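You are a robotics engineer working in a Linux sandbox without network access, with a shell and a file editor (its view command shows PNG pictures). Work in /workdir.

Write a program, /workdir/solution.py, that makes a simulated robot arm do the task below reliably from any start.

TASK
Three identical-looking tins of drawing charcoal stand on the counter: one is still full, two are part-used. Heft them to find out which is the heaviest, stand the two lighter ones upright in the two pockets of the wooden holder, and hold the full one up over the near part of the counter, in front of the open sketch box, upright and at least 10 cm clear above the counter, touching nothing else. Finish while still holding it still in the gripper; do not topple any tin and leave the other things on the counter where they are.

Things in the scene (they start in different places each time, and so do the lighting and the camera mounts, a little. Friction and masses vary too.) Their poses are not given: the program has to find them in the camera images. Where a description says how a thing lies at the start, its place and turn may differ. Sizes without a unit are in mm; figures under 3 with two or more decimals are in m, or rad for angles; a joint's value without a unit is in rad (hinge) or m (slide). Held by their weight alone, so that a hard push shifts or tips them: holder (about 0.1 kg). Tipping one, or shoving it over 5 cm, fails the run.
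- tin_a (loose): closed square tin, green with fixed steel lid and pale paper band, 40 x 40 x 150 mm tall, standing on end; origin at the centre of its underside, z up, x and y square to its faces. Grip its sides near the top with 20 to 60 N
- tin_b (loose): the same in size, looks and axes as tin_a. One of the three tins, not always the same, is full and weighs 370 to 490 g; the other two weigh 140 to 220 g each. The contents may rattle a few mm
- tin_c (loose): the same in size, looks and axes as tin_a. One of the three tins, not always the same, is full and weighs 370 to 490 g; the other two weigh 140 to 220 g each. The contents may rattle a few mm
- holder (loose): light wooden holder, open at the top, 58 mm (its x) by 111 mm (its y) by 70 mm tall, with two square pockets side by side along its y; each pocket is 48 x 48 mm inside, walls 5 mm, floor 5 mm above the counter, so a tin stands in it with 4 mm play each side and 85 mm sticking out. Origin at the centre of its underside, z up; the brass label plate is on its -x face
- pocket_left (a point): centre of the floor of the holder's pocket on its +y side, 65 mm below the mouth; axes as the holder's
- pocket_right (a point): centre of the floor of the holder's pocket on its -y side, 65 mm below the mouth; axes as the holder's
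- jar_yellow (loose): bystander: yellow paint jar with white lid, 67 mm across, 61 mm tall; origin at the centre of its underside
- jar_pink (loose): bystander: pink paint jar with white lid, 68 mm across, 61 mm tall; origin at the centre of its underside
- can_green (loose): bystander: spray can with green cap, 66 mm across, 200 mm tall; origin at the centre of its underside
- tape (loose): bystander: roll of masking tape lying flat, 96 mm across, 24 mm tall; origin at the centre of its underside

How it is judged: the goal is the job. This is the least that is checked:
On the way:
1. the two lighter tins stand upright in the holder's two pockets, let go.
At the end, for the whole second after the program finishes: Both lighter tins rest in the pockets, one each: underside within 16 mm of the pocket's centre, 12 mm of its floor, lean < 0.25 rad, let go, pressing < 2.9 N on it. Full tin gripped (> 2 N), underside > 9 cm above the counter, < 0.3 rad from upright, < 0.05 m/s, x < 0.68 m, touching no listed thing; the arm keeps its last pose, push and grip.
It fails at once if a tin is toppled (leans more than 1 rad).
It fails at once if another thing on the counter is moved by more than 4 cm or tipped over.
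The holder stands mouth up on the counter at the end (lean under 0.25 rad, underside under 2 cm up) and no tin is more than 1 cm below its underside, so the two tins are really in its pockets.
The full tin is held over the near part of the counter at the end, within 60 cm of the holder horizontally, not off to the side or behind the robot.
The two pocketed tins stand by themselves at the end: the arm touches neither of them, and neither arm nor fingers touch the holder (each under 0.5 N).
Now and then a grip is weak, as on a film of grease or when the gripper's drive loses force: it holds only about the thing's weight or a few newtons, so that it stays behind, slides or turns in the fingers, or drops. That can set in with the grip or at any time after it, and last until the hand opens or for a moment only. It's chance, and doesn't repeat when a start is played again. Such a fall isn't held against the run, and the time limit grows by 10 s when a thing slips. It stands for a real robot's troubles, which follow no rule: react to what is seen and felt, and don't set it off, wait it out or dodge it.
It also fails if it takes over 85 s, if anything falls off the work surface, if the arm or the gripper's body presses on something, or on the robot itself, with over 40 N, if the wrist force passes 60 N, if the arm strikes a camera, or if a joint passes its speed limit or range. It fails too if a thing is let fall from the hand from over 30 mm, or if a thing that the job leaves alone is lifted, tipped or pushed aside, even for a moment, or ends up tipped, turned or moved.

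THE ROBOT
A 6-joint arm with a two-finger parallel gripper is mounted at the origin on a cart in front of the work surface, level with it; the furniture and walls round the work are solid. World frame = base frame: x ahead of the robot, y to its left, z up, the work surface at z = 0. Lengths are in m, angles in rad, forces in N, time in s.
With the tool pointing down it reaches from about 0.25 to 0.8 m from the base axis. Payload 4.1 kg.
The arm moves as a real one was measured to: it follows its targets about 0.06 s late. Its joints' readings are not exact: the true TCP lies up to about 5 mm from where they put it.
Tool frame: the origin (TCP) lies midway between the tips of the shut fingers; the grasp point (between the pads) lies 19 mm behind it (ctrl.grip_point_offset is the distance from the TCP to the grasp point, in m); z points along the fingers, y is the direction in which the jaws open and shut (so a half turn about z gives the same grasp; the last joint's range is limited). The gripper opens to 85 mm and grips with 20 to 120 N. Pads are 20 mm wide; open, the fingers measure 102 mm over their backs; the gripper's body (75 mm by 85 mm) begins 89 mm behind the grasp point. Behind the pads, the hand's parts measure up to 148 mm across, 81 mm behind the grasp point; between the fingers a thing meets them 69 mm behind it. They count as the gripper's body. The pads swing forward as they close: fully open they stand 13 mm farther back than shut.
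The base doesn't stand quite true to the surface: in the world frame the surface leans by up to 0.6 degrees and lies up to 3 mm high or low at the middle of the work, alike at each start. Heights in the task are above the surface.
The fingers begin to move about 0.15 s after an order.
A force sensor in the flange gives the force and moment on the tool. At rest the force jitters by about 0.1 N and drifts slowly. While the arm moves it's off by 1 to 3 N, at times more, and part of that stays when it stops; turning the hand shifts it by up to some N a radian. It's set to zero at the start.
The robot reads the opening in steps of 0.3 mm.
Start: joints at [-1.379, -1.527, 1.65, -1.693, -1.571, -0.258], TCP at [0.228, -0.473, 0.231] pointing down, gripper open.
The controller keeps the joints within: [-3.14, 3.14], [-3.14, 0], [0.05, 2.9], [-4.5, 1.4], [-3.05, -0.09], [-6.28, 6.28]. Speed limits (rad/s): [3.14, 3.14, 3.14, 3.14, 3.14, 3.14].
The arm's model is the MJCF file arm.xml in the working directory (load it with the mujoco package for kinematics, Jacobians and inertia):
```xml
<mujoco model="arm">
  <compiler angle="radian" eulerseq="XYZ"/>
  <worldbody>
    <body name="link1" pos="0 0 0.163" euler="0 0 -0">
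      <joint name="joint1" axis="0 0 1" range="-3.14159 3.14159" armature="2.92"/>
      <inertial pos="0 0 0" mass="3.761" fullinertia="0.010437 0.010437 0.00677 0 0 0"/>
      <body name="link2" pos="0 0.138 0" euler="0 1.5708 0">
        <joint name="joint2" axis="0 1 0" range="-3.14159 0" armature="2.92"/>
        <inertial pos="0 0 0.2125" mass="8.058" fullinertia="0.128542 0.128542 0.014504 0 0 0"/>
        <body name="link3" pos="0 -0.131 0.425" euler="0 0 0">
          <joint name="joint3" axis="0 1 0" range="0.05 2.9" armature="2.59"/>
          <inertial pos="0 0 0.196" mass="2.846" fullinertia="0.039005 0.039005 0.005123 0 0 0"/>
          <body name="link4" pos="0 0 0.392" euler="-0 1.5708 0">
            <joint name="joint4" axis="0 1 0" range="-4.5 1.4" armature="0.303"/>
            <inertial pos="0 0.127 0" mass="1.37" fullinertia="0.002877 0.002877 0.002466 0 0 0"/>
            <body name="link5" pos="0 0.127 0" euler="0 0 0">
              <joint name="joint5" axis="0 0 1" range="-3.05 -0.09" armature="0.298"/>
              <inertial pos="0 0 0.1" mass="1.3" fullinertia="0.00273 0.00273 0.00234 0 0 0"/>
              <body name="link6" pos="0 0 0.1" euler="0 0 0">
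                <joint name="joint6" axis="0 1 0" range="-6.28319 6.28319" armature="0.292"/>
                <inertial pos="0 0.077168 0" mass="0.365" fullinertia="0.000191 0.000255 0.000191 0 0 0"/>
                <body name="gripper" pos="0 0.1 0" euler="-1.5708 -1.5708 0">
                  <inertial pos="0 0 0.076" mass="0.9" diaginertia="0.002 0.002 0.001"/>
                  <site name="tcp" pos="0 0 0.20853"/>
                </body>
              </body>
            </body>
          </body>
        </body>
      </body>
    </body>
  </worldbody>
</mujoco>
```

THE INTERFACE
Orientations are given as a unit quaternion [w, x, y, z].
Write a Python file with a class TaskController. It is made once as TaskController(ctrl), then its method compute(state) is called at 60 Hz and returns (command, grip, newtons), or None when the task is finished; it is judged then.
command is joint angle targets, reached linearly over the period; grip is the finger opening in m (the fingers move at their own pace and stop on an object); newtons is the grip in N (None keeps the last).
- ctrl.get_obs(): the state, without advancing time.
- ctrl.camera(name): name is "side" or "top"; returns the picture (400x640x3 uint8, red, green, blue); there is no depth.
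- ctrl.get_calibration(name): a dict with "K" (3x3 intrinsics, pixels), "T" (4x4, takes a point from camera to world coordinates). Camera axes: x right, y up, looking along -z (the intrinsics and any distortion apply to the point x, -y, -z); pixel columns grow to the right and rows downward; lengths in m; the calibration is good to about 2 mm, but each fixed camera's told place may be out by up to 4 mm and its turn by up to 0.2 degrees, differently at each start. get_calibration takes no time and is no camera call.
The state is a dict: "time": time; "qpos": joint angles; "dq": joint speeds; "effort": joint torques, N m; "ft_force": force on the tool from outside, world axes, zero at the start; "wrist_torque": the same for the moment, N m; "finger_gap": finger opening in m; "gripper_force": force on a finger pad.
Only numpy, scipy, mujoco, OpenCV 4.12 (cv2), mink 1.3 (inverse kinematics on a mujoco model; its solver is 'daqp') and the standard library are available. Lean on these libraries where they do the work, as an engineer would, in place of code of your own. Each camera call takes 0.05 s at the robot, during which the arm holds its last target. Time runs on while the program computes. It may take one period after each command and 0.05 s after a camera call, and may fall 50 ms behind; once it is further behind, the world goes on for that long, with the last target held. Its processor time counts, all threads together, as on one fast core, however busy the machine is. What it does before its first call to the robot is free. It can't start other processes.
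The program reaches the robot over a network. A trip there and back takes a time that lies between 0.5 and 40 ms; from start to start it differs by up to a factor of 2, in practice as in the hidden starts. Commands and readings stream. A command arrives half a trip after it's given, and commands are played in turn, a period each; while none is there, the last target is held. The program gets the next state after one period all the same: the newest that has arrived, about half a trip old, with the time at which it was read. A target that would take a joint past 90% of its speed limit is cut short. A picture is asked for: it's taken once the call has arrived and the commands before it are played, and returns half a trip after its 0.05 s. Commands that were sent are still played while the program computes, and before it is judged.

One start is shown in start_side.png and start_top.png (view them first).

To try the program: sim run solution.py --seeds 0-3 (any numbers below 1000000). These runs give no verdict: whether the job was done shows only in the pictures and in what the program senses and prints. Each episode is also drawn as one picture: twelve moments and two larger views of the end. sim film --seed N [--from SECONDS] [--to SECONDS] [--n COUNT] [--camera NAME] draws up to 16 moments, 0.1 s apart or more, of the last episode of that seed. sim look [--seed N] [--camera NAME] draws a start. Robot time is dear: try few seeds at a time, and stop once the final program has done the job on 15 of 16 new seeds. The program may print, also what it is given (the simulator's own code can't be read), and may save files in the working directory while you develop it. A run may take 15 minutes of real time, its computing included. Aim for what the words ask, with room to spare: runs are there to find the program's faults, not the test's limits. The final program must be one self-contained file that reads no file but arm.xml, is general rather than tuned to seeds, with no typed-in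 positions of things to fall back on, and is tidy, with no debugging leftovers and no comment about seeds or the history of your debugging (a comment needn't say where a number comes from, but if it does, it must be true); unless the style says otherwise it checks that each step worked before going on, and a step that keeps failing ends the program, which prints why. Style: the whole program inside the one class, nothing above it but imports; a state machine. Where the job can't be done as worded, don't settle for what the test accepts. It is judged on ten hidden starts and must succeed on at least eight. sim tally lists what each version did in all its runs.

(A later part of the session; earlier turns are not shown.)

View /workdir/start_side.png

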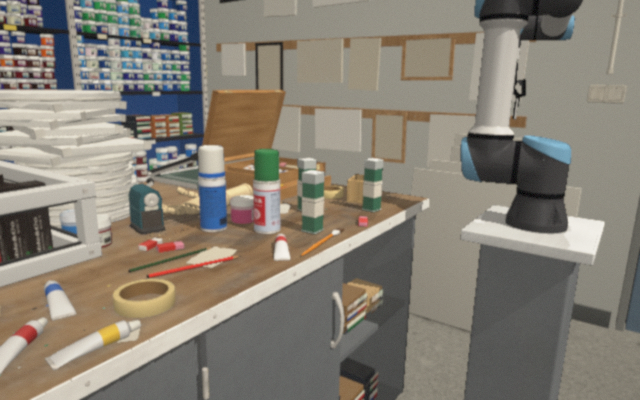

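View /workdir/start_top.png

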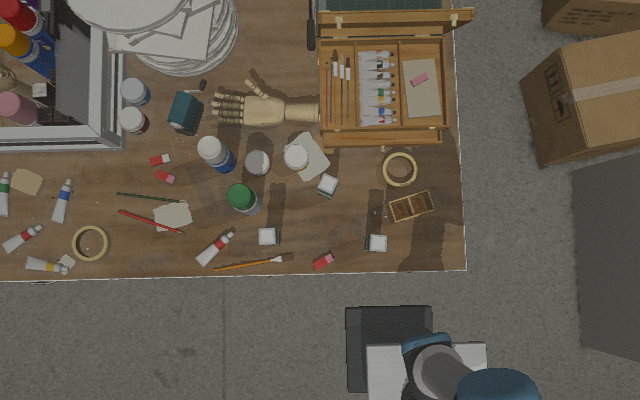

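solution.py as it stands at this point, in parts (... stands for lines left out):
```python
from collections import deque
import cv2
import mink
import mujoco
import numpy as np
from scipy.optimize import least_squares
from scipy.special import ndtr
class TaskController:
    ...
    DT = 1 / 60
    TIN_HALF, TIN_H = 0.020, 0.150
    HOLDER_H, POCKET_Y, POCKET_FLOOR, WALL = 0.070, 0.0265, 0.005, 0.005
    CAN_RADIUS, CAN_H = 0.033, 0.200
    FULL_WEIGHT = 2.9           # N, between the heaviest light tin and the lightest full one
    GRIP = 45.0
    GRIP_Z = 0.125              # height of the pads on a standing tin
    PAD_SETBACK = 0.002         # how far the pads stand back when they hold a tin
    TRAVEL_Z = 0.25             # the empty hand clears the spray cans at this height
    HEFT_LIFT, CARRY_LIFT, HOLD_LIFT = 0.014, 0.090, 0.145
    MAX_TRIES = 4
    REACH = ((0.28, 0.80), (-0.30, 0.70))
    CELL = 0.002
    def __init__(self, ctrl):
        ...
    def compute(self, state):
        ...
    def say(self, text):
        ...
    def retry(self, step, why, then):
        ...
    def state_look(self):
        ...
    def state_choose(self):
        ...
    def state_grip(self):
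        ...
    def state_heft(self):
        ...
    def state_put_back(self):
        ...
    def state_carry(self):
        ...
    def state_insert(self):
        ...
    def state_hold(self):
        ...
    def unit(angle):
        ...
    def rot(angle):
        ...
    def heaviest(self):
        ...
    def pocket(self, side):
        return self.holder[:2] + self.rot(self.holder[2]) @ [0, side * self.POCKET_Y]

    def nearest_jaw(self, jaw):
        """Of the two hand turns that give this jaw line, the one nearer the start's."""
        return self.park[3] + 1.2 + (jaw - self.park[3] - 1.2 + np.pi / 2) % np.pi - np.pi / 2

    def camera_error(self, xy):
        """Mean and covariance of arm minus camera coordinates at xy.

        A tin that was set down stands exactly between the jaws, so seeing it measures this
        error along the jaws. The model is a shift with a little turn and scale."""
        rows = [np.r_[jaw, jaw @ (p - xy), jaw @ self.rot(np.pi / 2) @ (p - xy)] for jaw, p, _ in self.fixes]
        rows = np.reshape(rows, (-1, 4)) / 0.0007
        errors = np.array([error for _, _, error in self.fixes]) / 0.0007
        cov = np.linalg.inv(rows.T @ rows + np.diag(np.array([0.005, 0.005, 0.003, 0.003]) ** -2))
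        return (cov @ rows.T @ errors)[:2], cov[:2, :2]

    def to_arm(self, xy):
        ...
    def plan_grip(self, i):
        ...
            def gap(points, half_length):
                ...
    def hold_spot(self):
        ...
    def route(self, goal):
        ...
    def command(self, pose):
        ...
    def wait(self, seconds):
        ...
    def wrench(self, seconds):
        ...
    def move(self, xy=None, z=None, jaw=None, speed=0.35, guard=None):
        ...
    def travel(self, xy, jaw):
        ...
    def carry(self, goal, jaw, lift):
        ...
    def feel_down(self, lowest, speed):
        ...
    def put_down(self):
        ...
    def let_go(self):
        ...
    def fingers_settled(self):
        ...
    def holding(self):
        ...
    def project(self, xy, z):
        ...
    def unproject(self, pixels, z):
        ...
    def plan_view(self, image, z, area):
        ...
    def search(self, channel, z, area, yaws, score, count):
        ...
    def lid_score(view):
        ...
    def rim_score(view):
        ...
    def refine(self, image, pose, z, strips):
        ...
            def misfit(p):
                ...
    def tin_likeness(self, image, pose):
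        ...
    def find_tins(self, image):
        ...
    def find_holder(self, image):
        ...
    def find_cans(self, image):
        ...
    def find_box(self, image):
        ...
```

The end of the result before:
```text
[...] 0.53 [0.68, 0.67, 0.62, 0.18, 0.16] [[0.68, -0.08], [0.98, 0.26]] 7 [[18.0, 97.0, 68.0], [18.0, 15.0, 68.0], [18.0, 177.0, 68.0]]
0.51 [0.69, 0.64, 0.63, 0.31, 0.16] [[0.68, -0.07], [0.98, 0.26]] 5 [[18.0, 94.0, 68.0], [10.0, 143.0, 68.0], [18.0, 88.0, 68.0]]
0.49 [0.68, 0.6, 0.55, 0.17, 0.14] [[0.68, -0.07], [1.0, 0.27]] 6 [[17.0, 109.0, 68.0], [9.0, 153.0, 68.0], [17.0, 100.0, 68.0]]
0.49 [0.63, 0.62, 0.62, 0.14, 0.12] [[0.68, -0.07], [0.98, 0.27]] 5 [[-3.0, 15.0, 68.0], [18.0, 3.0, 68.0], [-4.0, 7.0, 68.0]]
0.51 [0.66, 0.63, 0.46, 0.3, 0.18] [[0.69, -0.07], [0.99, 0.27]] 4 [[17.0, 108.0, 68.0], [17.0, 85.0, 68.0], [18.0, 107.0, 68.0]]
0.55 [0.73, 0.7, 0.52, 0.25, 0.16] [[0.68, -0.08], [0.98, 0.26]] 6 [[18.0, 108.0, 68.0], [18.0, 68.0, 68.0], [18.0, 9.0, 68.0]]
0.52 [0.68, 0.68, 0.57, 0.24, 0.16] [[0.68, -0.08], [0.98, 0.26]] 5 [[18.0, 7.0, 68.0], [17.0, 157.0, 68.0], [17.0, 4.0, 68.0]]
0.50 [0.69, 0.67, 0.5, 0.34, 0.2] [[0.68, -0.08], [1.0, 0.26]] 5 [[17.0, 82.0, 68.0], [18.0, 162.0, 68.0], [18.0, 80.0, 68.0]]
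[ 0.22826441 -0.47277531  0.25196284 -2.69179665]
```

```bash
cd /workdir; python - <<'E'
s=open('solution.py').read()
a=s.index('        """Of the two hand turns'); b=s.index('    def camera_error')
s=s[:a]+'''        """The nearest turn of the hand that gives this jaw line and keeps the last joint mid-range."""
        turn = (jaw - self.pose[3] + np.pi / 2) % np.pi - np.pi / 2
        last_joint = self.q[5] - turn
        return self.pose[3] + turn + (np.pi * np.sign(last_joint) if abs(last_joint) > 4.0 else 0)

'''+s[b:]
open('solution.py','w').write(s)
E
cat solution.py devtail.py > dev.py; time sim run dev.py --seeds 0-1; ls pics
```

```text
seed 0: ran (64.25 s, 0.82 s of it while the program computed)
  peaks (forces smoothed over 0.04 s; joint_speed as a share of its limit): {'wrist_N': 15.48, 'joint_speed': 0.9}
  printed:
    logs/1799219232869507673.pkl
      look 0.3 [[491.9, 345.2, 70.5], [424.0, 177.3, 4.3], [578.7, 288.4, 60.8], [533.1, -39.8, -22.3]] c [0. 0.] {}
    [  6.2 s] tin 1: 1.90 1.43
      look 9.2 [[491.9, 345.2, 70.4], [423.9, 177.3, 4.3], [578.6, 288.4, 60.9], [533.0, -39.8, -22.3]] c [0.1 0. ] {}
    [ 15.0 s] tin 2: 1.88 2.07
      look 18.4 [[491.9, 345.2, 70.4], [423.9, 177.4, 4.3], [578.8, 288.3, 60.9], [533.0, -39.8, -22.3]] c [0.1 0. ] {}
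    [ 24.1 s] tin 0: 4.69 4.49
      look 27.5 [[491.9, 345.3, 70.5], [423.9, 177.3, 4.3], [578.8, 288.3, 60.8], [533.0, -39.8, -22.3]] c [0.1 0. ] {}
    [ 32.9 s] tin 1: 2.55 2.05
    [ 38.4 s] floor True -0.0018
      look 40.7 [[491.9, 345.3, 70.5], [523.6, -62.3, 67.9], [578.8, 288.3, 60.9], [533.0, -39.8, -22.3]] c [0.1 0. ] {1: [-0.1, 2.1]}
    [ 46.3 s] tin 2: 2.33 1.77
    [ 52.1 s] floor True -0.0018
      look 54.4 [[492.0, 345.3, 70.4], [523.7, -62.3, 67.8], [543.1, -15.1, 66.6], [533.0, -39.8, -22.3]] c [0.1 0. ] {1: [-0.1, 2.1], 2: [-0.1, 0.1]}
    [ 60.2 s] tin 0: 5.02 4.71
    [ 62.9 s] done
seed 1: ran (59.32 s, 1.09 s of it while the program computed)
  peaks (forces smoothed over 0.04 s; joint_speed as a share of its limit): {'wrist_N': 8.47, 'joint_speed': 0.9}
  printed:
    logs/1799219232836271365.pkl
      look 0.3 [[604.5, 115.3, 85.9], [437.2, 459.2, 9.5], [466.0, 60.4, 77.6], [571.3, 3.9, 20.5]] c [0. 0.] {}
    [  6.2 s] tin 0: 1.37 0.98
      look 9.3 [[604.3, 117.0, 85.6], [437.2, 459.2, 9.4], [466.0, 60.4, 77.5], [571.3, 3.9, 20.5]] c [-0.1 -1.7] {}
    [ 14.8 s] tin 2: 6.01 5.38
    [ 15.7 s] tin 2 slipped while being lifted
      look 17.7 [[604.3, 117.0, 85.6], [437.3, 459.2, 9.4], [462.4, 61.4, 77.6], [571.3, 3.9, 20.5]] c [-0.1 -1.7] {}
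    [ 23.0 s] tin 2: 4.90 4.17
    [ 23.8 s] tin 2 slipped while being lifted
      look 25.8 [[604.3, 117.0, 85.6], [437.3, 459.2, 9.5], [459.6, 62.1, 77.5], [571.3, 3.9, 20.5]] c [-0.1 -1.7] {}
    [ 31.1 s] tin 2: 4.53 4.18
      look 34.0 [[604.3, 117.0, 85.6], [437.2, 459.2, 9.4], [456.6, 62.7, 77.1], [571.3, 3.9, 20.4]] c [ 2.9 -1.9] {}
    [ 39.9 s] tin 1: 2.42 1.78
    [ 40.8 s] tin 1 slipped while being lifted
      look 43.5 [[604.3, 117.0, 85.7], [436.0, 459.1, 9.1], [456.6, 62.7, 77.1], [571.3, 3.9, 20.5]] c [ 2.9 -1.9] {}
    [ 49.5 s] tin 1: 2.44 1.86
    [ 55.1 s] floor True 0.0526
    [ 57.2 s] cannot see three standing tins, the holder and the box
    [ 57.4 s] cannot see three standing tins, the holder and the box
    [ 57.7 s] cannot see three standing tins, the holder and the box
    [ 57.9 s] cannot see three standing tins, the holder and the box
    [ 57.9 s] giving up: cannot see three standing tins, the holder and the box (4 times)
      look 57.9 [[604.3, 117.0, 85.7], [580.5, -20.9, 20.5], [456.6, 62.7, 77.1], [571.3, 3.9, 20.5]] c [ 2.9 -1.9] {}
seed 0 drawn, picture: /workdir/pics/film_26_0.png
seed 1 drawn, picture: /workdir/pics/film_26_1.png
2 run
film_26_0.png
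film_26_1.png
fit0.png
fit1.png
look_1.png
look_2.png
m.png
o.png
tile_side0.png
tile_side1.png
tile_top0.png
tile_top1.png
z.png

real	1m35.118s
user	0m0.032s
sys	0m0.008s
```

View /workdir/pics/film_26_1.png

```bash
cd /workdir; python -c "import matplotlib; print(matplotlib.__version__)"; cat > plot.py <<'E'
import pickle,sys,numpy as np,cv2,mujoco
def load(fn):
    out=[];f=open(fn,'rb')
    while True:
        try: out.append(pickle.load(f))
        except EOFError: return out
m=mujoco.MjModel.from_xml_path('arm.xml'); d=mujoco.MjData(m)
def fk(q):
    d.qpos[:]=q; mujoco.mj_kinematics(m,d); return d.site_xpos[0].copy()+[0,0,.0208]
if __name__=='__main__':
    L=[r for r in load(sys.argv[1]) if r[0]=='t']; t0,t1=map(float,sys.argv[2:4])
    L=[r for r in L if t0<=r[1]['time']<=t1]; T=np.array([r[1]['time'] for r in L])
    P=np.array([fk(r[1]['qpos']) for r in L]); C=np.array([r[3][:3] for r in L])
    F=np.array([r[1]['ft_force'] for r in L])
    rows=[('z cmd/act',np.c_[C[:,2],P[:,2]]*1e3),('err xyz',np.clip((P-C)*1e3,-5,5)),('Fz',F[:,2:]),('Fxy',F[:,:2]),('M',np.array([r[1]['wrist_torque'] for r in L])),('gap/gf',np.array([[r[1]['finger_gap']*1e3,r[1]['gripper_force']] for r in L]))]
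    W,H=1800,200; im=np.full((H*len(rows)+20,W,3),255,np.uint8); X=((T-t0)/(t1-t0)*(W-70)+60).astype(int)
    for k,(n,Y) in enumerate(rows):
        lo,hi=Y.min(),Y.max()+1e-6; f=lambda v:(k*H+H-8-(v-lo)/(hi-lo)*(H-16))
        for v in np.linspace(lo,hi,5): cv2.line(im,(60,int(f(v))),(W,int(f(v))),(220,220,220)); cv2.putText(im,'%.2f'%v,(0,int(f(v))+4),0,.4,(0,0,0))
        for j in range(Y.shape[1]): cv2.polylines(im,[np.c_[X,f(Y[:,j])].astype(np.int32)],False,[(0,0,255),(0,150,0),(255,0,0)][j])
        cv2.putText(im,n,(70,k*H+22),0,.5,(0,0,0))
    for s in np.arange(np.ceil(t0),t1,1 if t1-t0<30 else 5):
        x=int((s-t0)/(t1-t0)*(W-70)+60); cv2.line(im,(x,0),(x,H*len(rows)),(220,220,220)); cv2.putText(im,'%d'%s,(x,H*len(rows)+14),0,.4,(0,0,0))
    for i in range(1,len(L)):
        if L[i][2]!=L[i-1][2]: cv2.putText(im,L[i][2],(X[i],40),0,.5,(150,0,150)); cv2.line(im,(X[i],0),(X[i],H*len(rows)),(200,150,200))
    cv2.imwrite(sys.argv[4] if len(sys.argv)>4 else 'pics/p.png',im)
E
python plot.py logs/1799219232836271365.pkl 44 58 pics/p.png;  python plot.py logs/1799219232836271365.pkl 9 26 pics/p2.png; python plot.py logs/1799219232869507673.pkl 27 41 pics/p3.png
```

View /workdir/pics/p.png

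View /workdir/pics/p2.png

View /workdir/pics/p3.png

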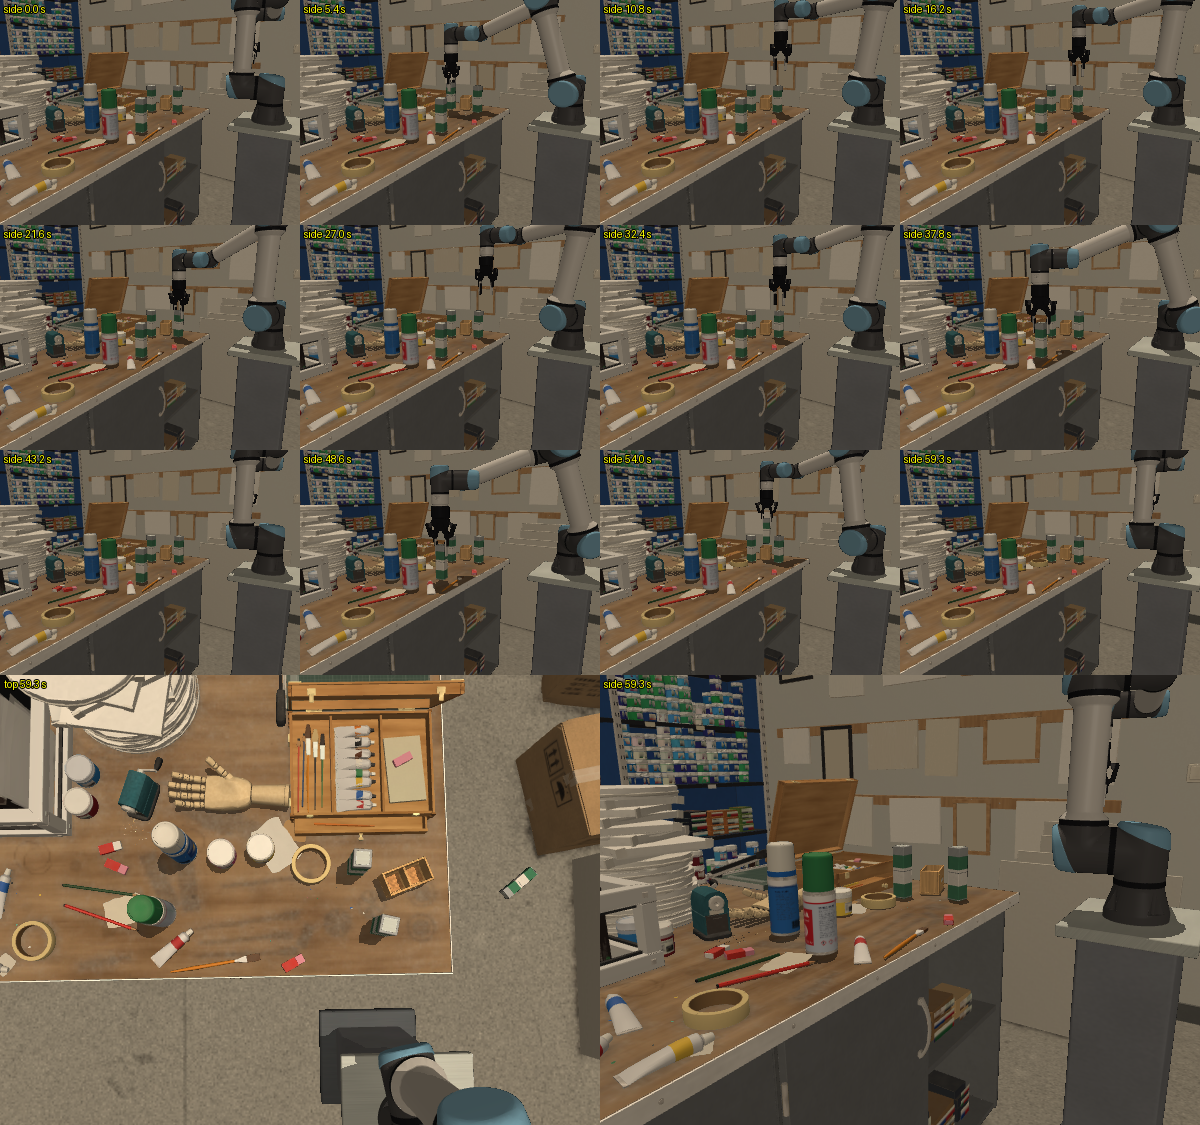

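```text
Traceback (most recent call last):
  File "<string>", line 1, in <module>
    import matplotlib; print(matplotlib.__version__)
    ^^^^^^^^^^^^^^^^^
ModuleNotFoundError: No module named 'matplotlib'
```

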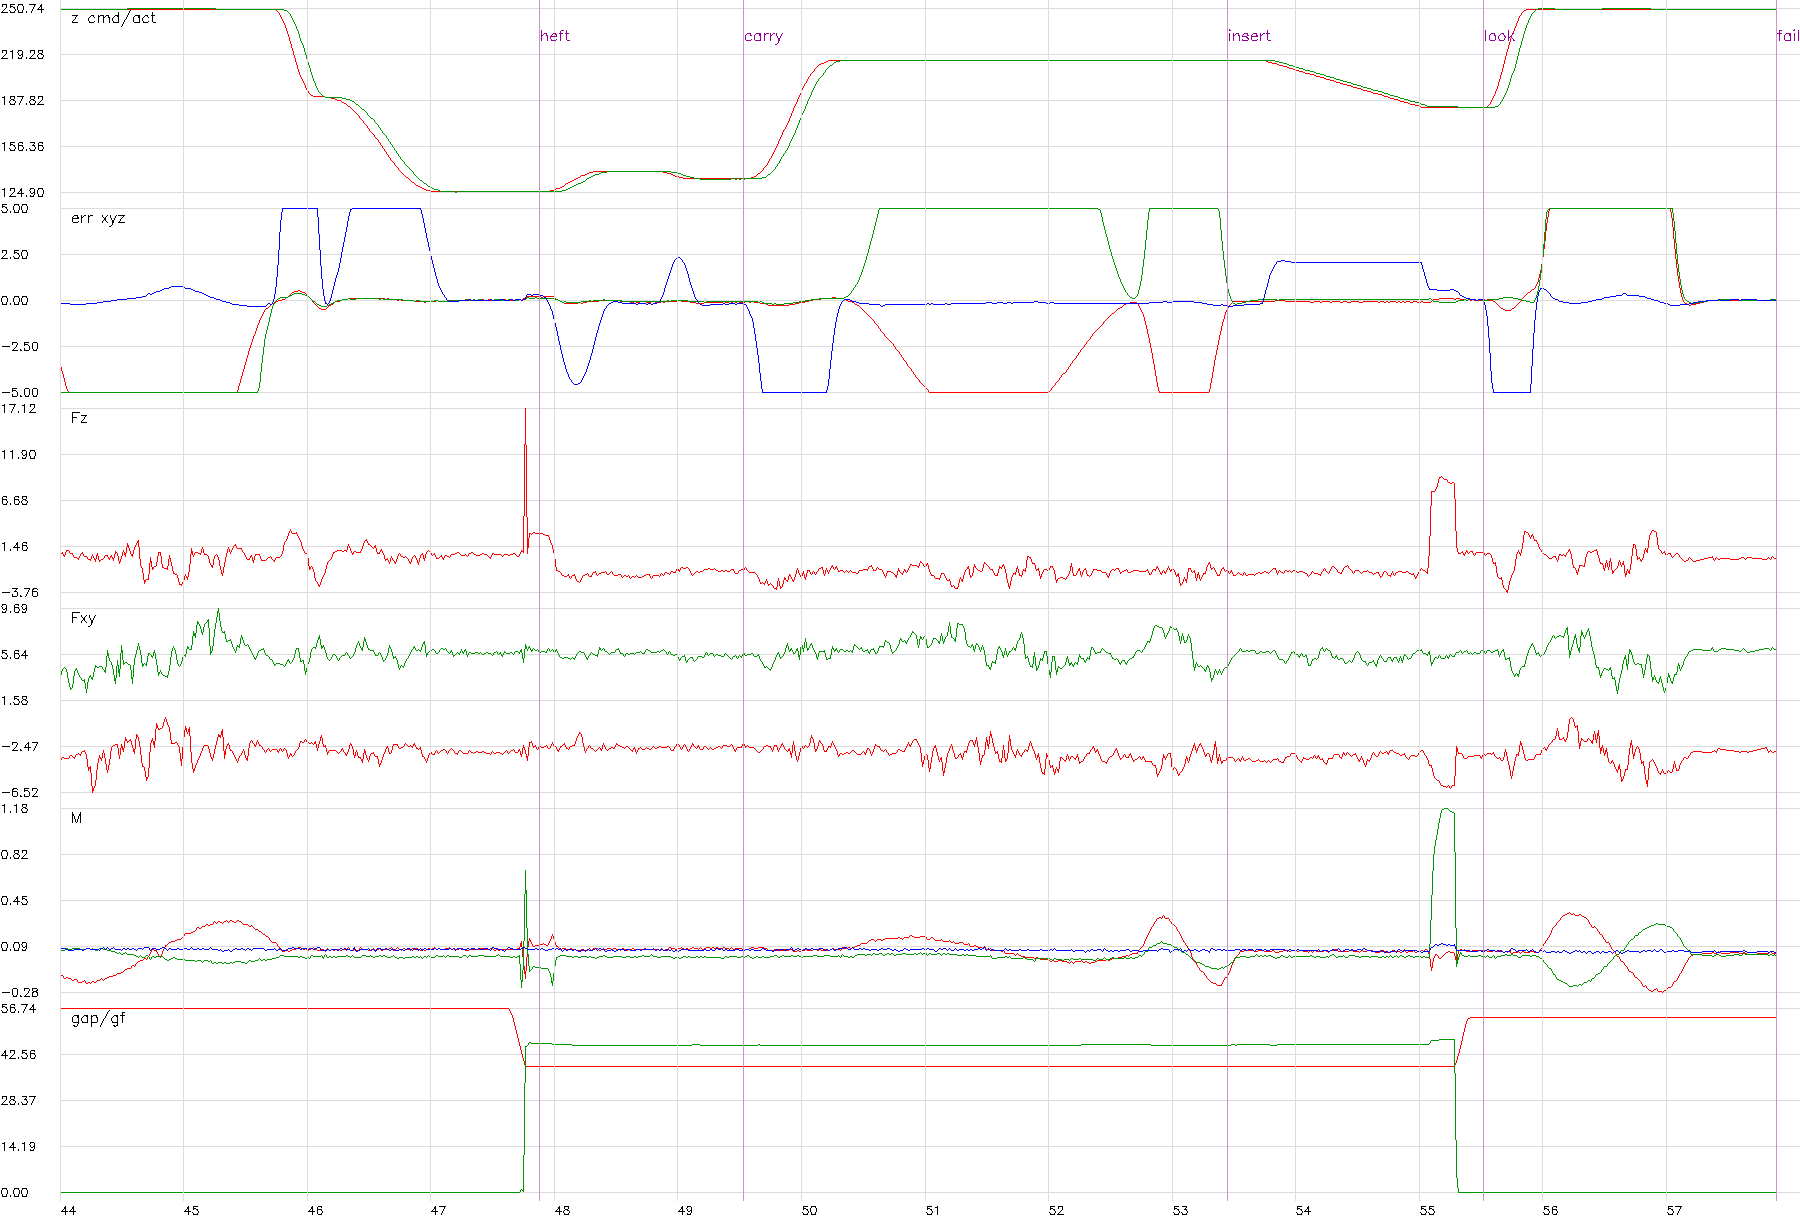

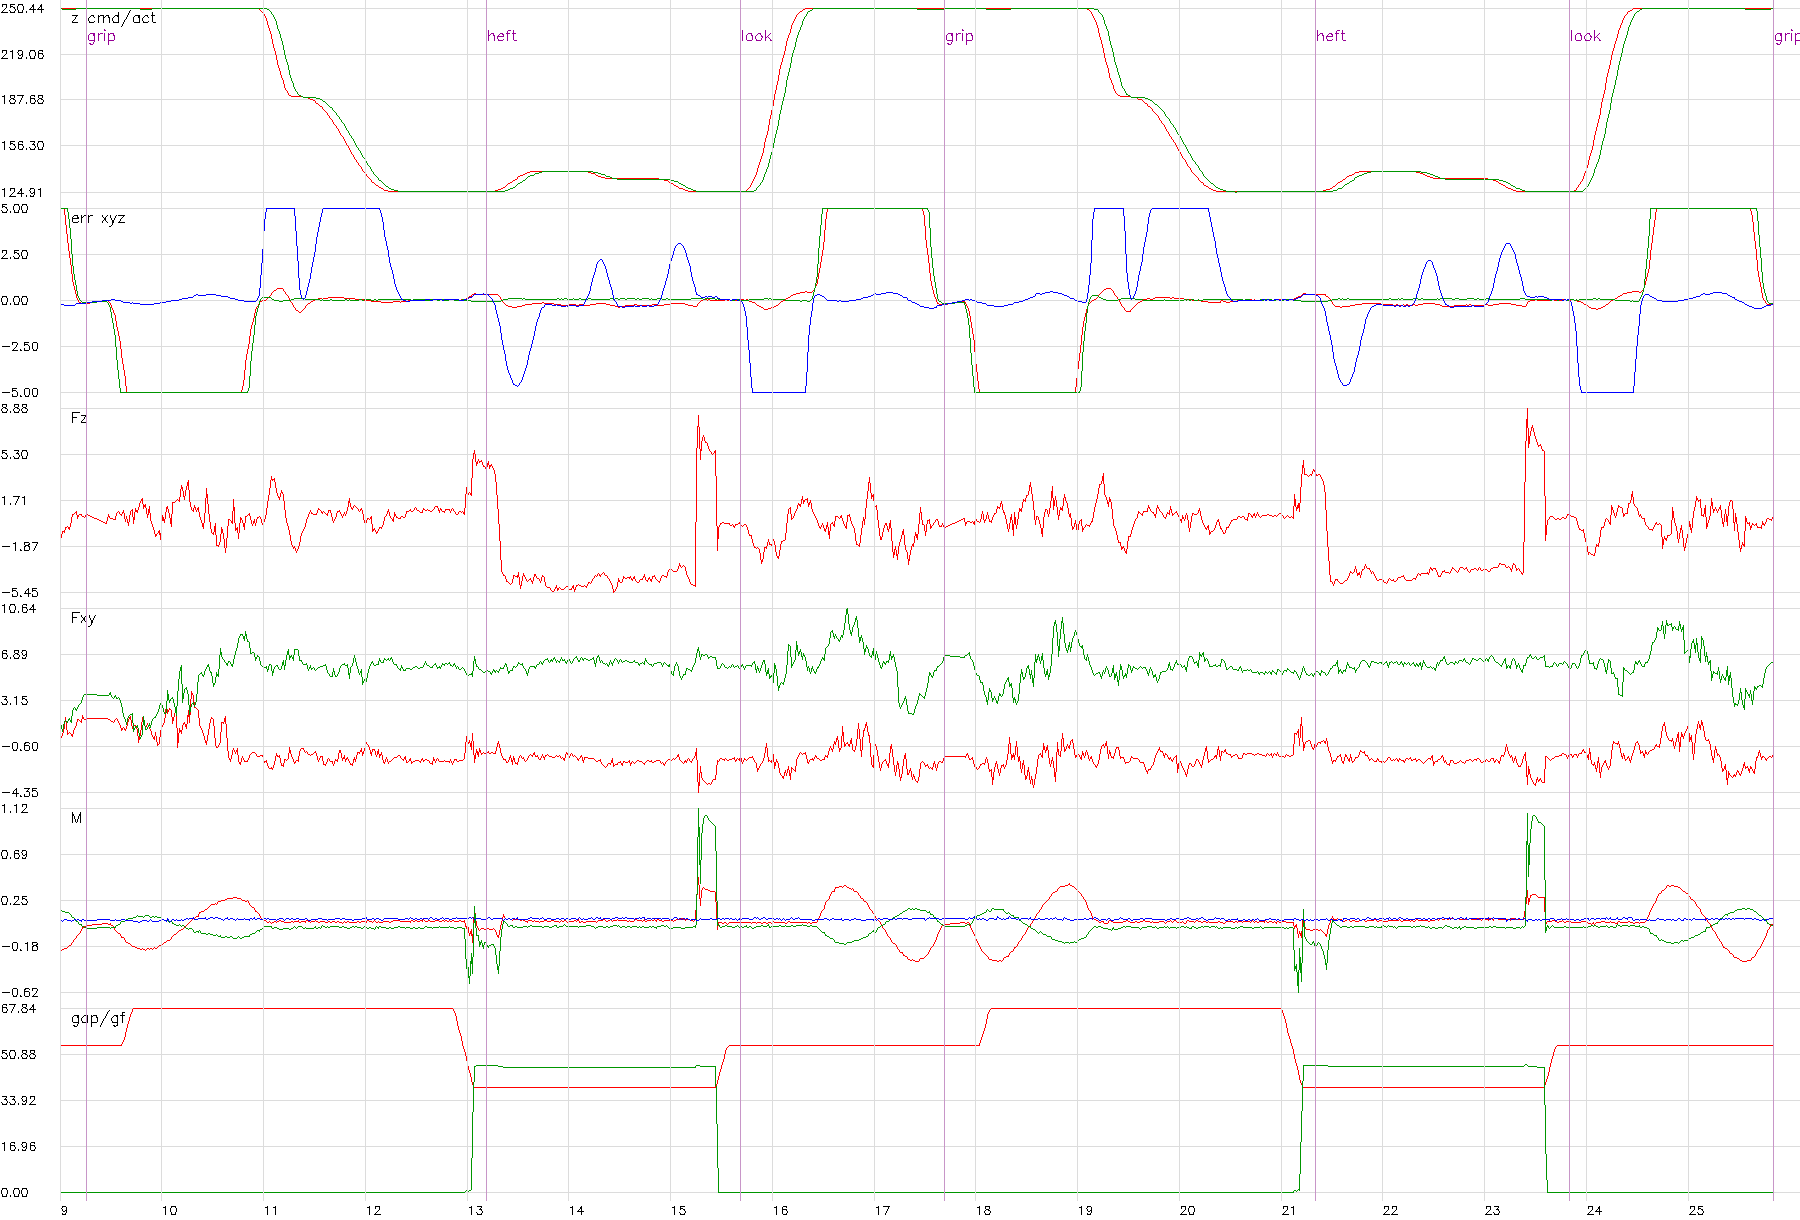

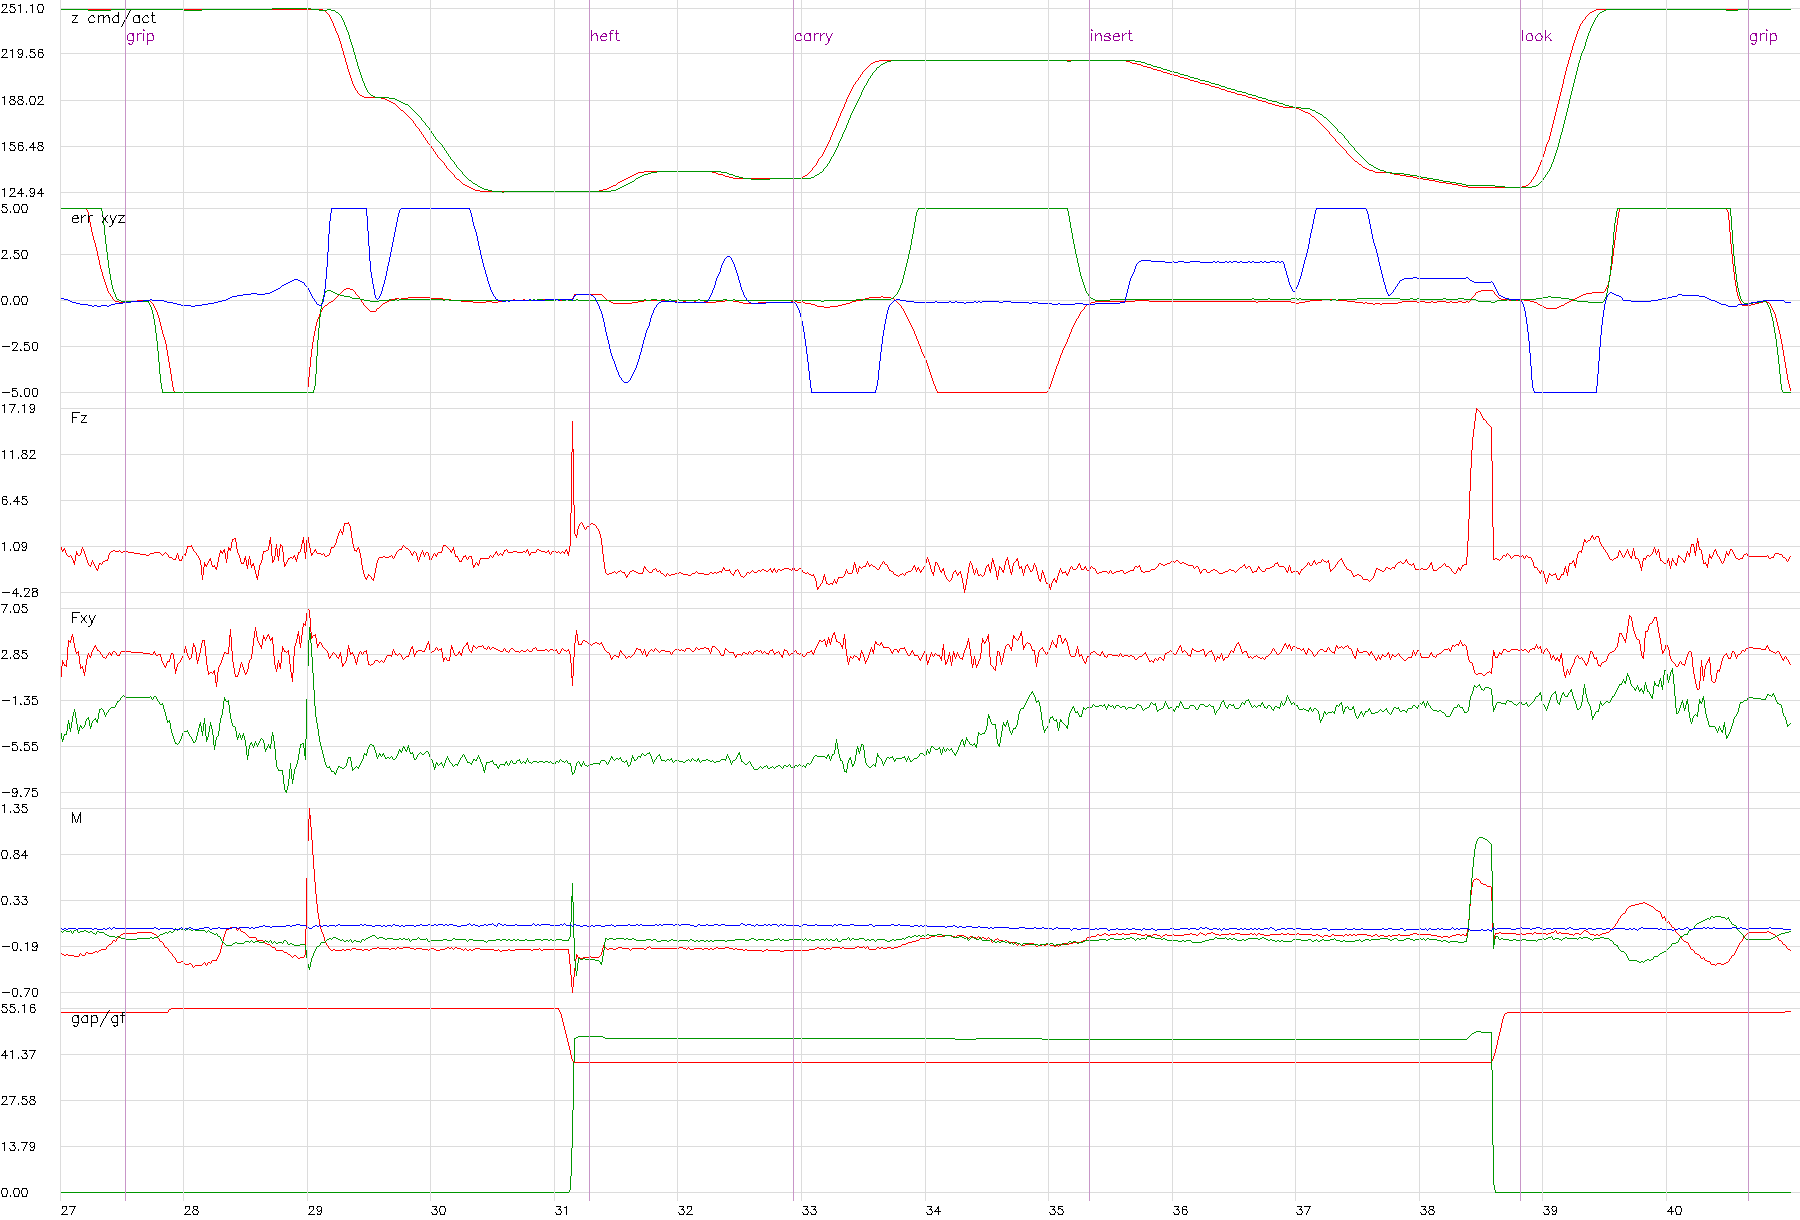

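```bash
cd /workdir; sim film --seed 1 --from 53.5 --to 56.2 --n 12 --camera side; sim film --seed 1 --from 53.5 --to 56.2 --n 6 --camera top; ls -t pics | head -3
cat > eff.py <<'E'
from plot import *
for fn in ('logs/1799219232836271365.pkl','logs/1799219232869507673.pkl'):
    L=[r for r in load(fn) if r[0]=='t']
    def est(a,b):
        o=[]
        for r in L[a:b]:
            d.qpos[:]=r[1]['qpos']; d.qvel[:]=0; mujoco.mj_forward(m,d); J=np.zeros((6,6)); mujoco.mj_jacSite(m,d,J[:3],J[3:],0)
            o.append(np.r_[r[1]['ft_force'][2],(r[1]['effort']-d.qfrc_bias)[1:4]/J[2,1:4], (r[5]-r[1]['qpos'])[1:4]*1e3/J[2,1:4]])
        return np.mean(o,0)
    for i in range(1,len(L)):
        if L[i][2]=='heft' and L[i-1][2]!='heft':
            e=est(i-36,i-24); print((est(i+44,i+56)-e).round(2),(est(i+86,i+98)-e).round(2))
E
python eff.py
```

```text
picture: /workdir/pics/part_0_1.png
picture: /workdir/pics/part_1_1.png
part_1_1.png
part_0_1.png
p3.png
[-1.39  1.64  1.62  1.64  0.23  0.26  1.43] [-0.96  1.6   1.6   1.64  0.28  0.27  1.39]
[-6.06  4.29  4.3   4.29  0.69  0.72  3.68] [-5.44  4.27  4.29  4.24  0.74  0.73  3.71]
[-4.94  4.31  4.31  4.34  0.69  0.7   3.61] [-4.19  4.26  4.28  4.36  0.74  0.71  3.62]
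[-4.54  4.32  4.3   4.39  0.7   0.7   3.63] [-4.18  4.27  4.29  4.31  0.74  0.7   3.66]
[-2.44  2.    1.98  1.94  0.29  0.34  1.69] [-1.79  1.95  1.95  1.91  0.32  0.34  1.59]
[-2.47  2.01  1.98  1.9   0.29  0.3   1.6 ] [-1.87  1.96  1.96  1.88  0.31  0.32  1.68]
[-1.88  1.83  1.81  1.82  0.27  0.3   1.45] [-1.44  1.77  1.8   1.75  0.33  0.31  1.47]
[-1.95  1.67  1.65  1.61  0.26  0.27  1.35] [-2.12  1.63  1.62  1.59  0.28  0.29  1.39]
[-4.7   4.32  4.29  4.2   0.66  0.7   3.51] [-4.49  4.28  4.27  4.15  0.69  0.73  3.51]
[-2.53  1.85  1.81  1.78  0.27  0.27  1.48] [-2.1   1.81  1.79  1.74  0.31  0.29  1.47]
[-2.33  1.69  1.67  1.58  0.23  0.26  1.5 ] [-1.76  1.66  1.63  1.65  0.26  0.27  1.41]
[-5.04  4.32  4.32  4.2   0.67  0.71  3.48] [-4.76  4.28  4.3   4.16  0.7   0.7   3.59]
```

View /workdir/pics/part_0_1.png

View /workdir/pics/part_1_1.png

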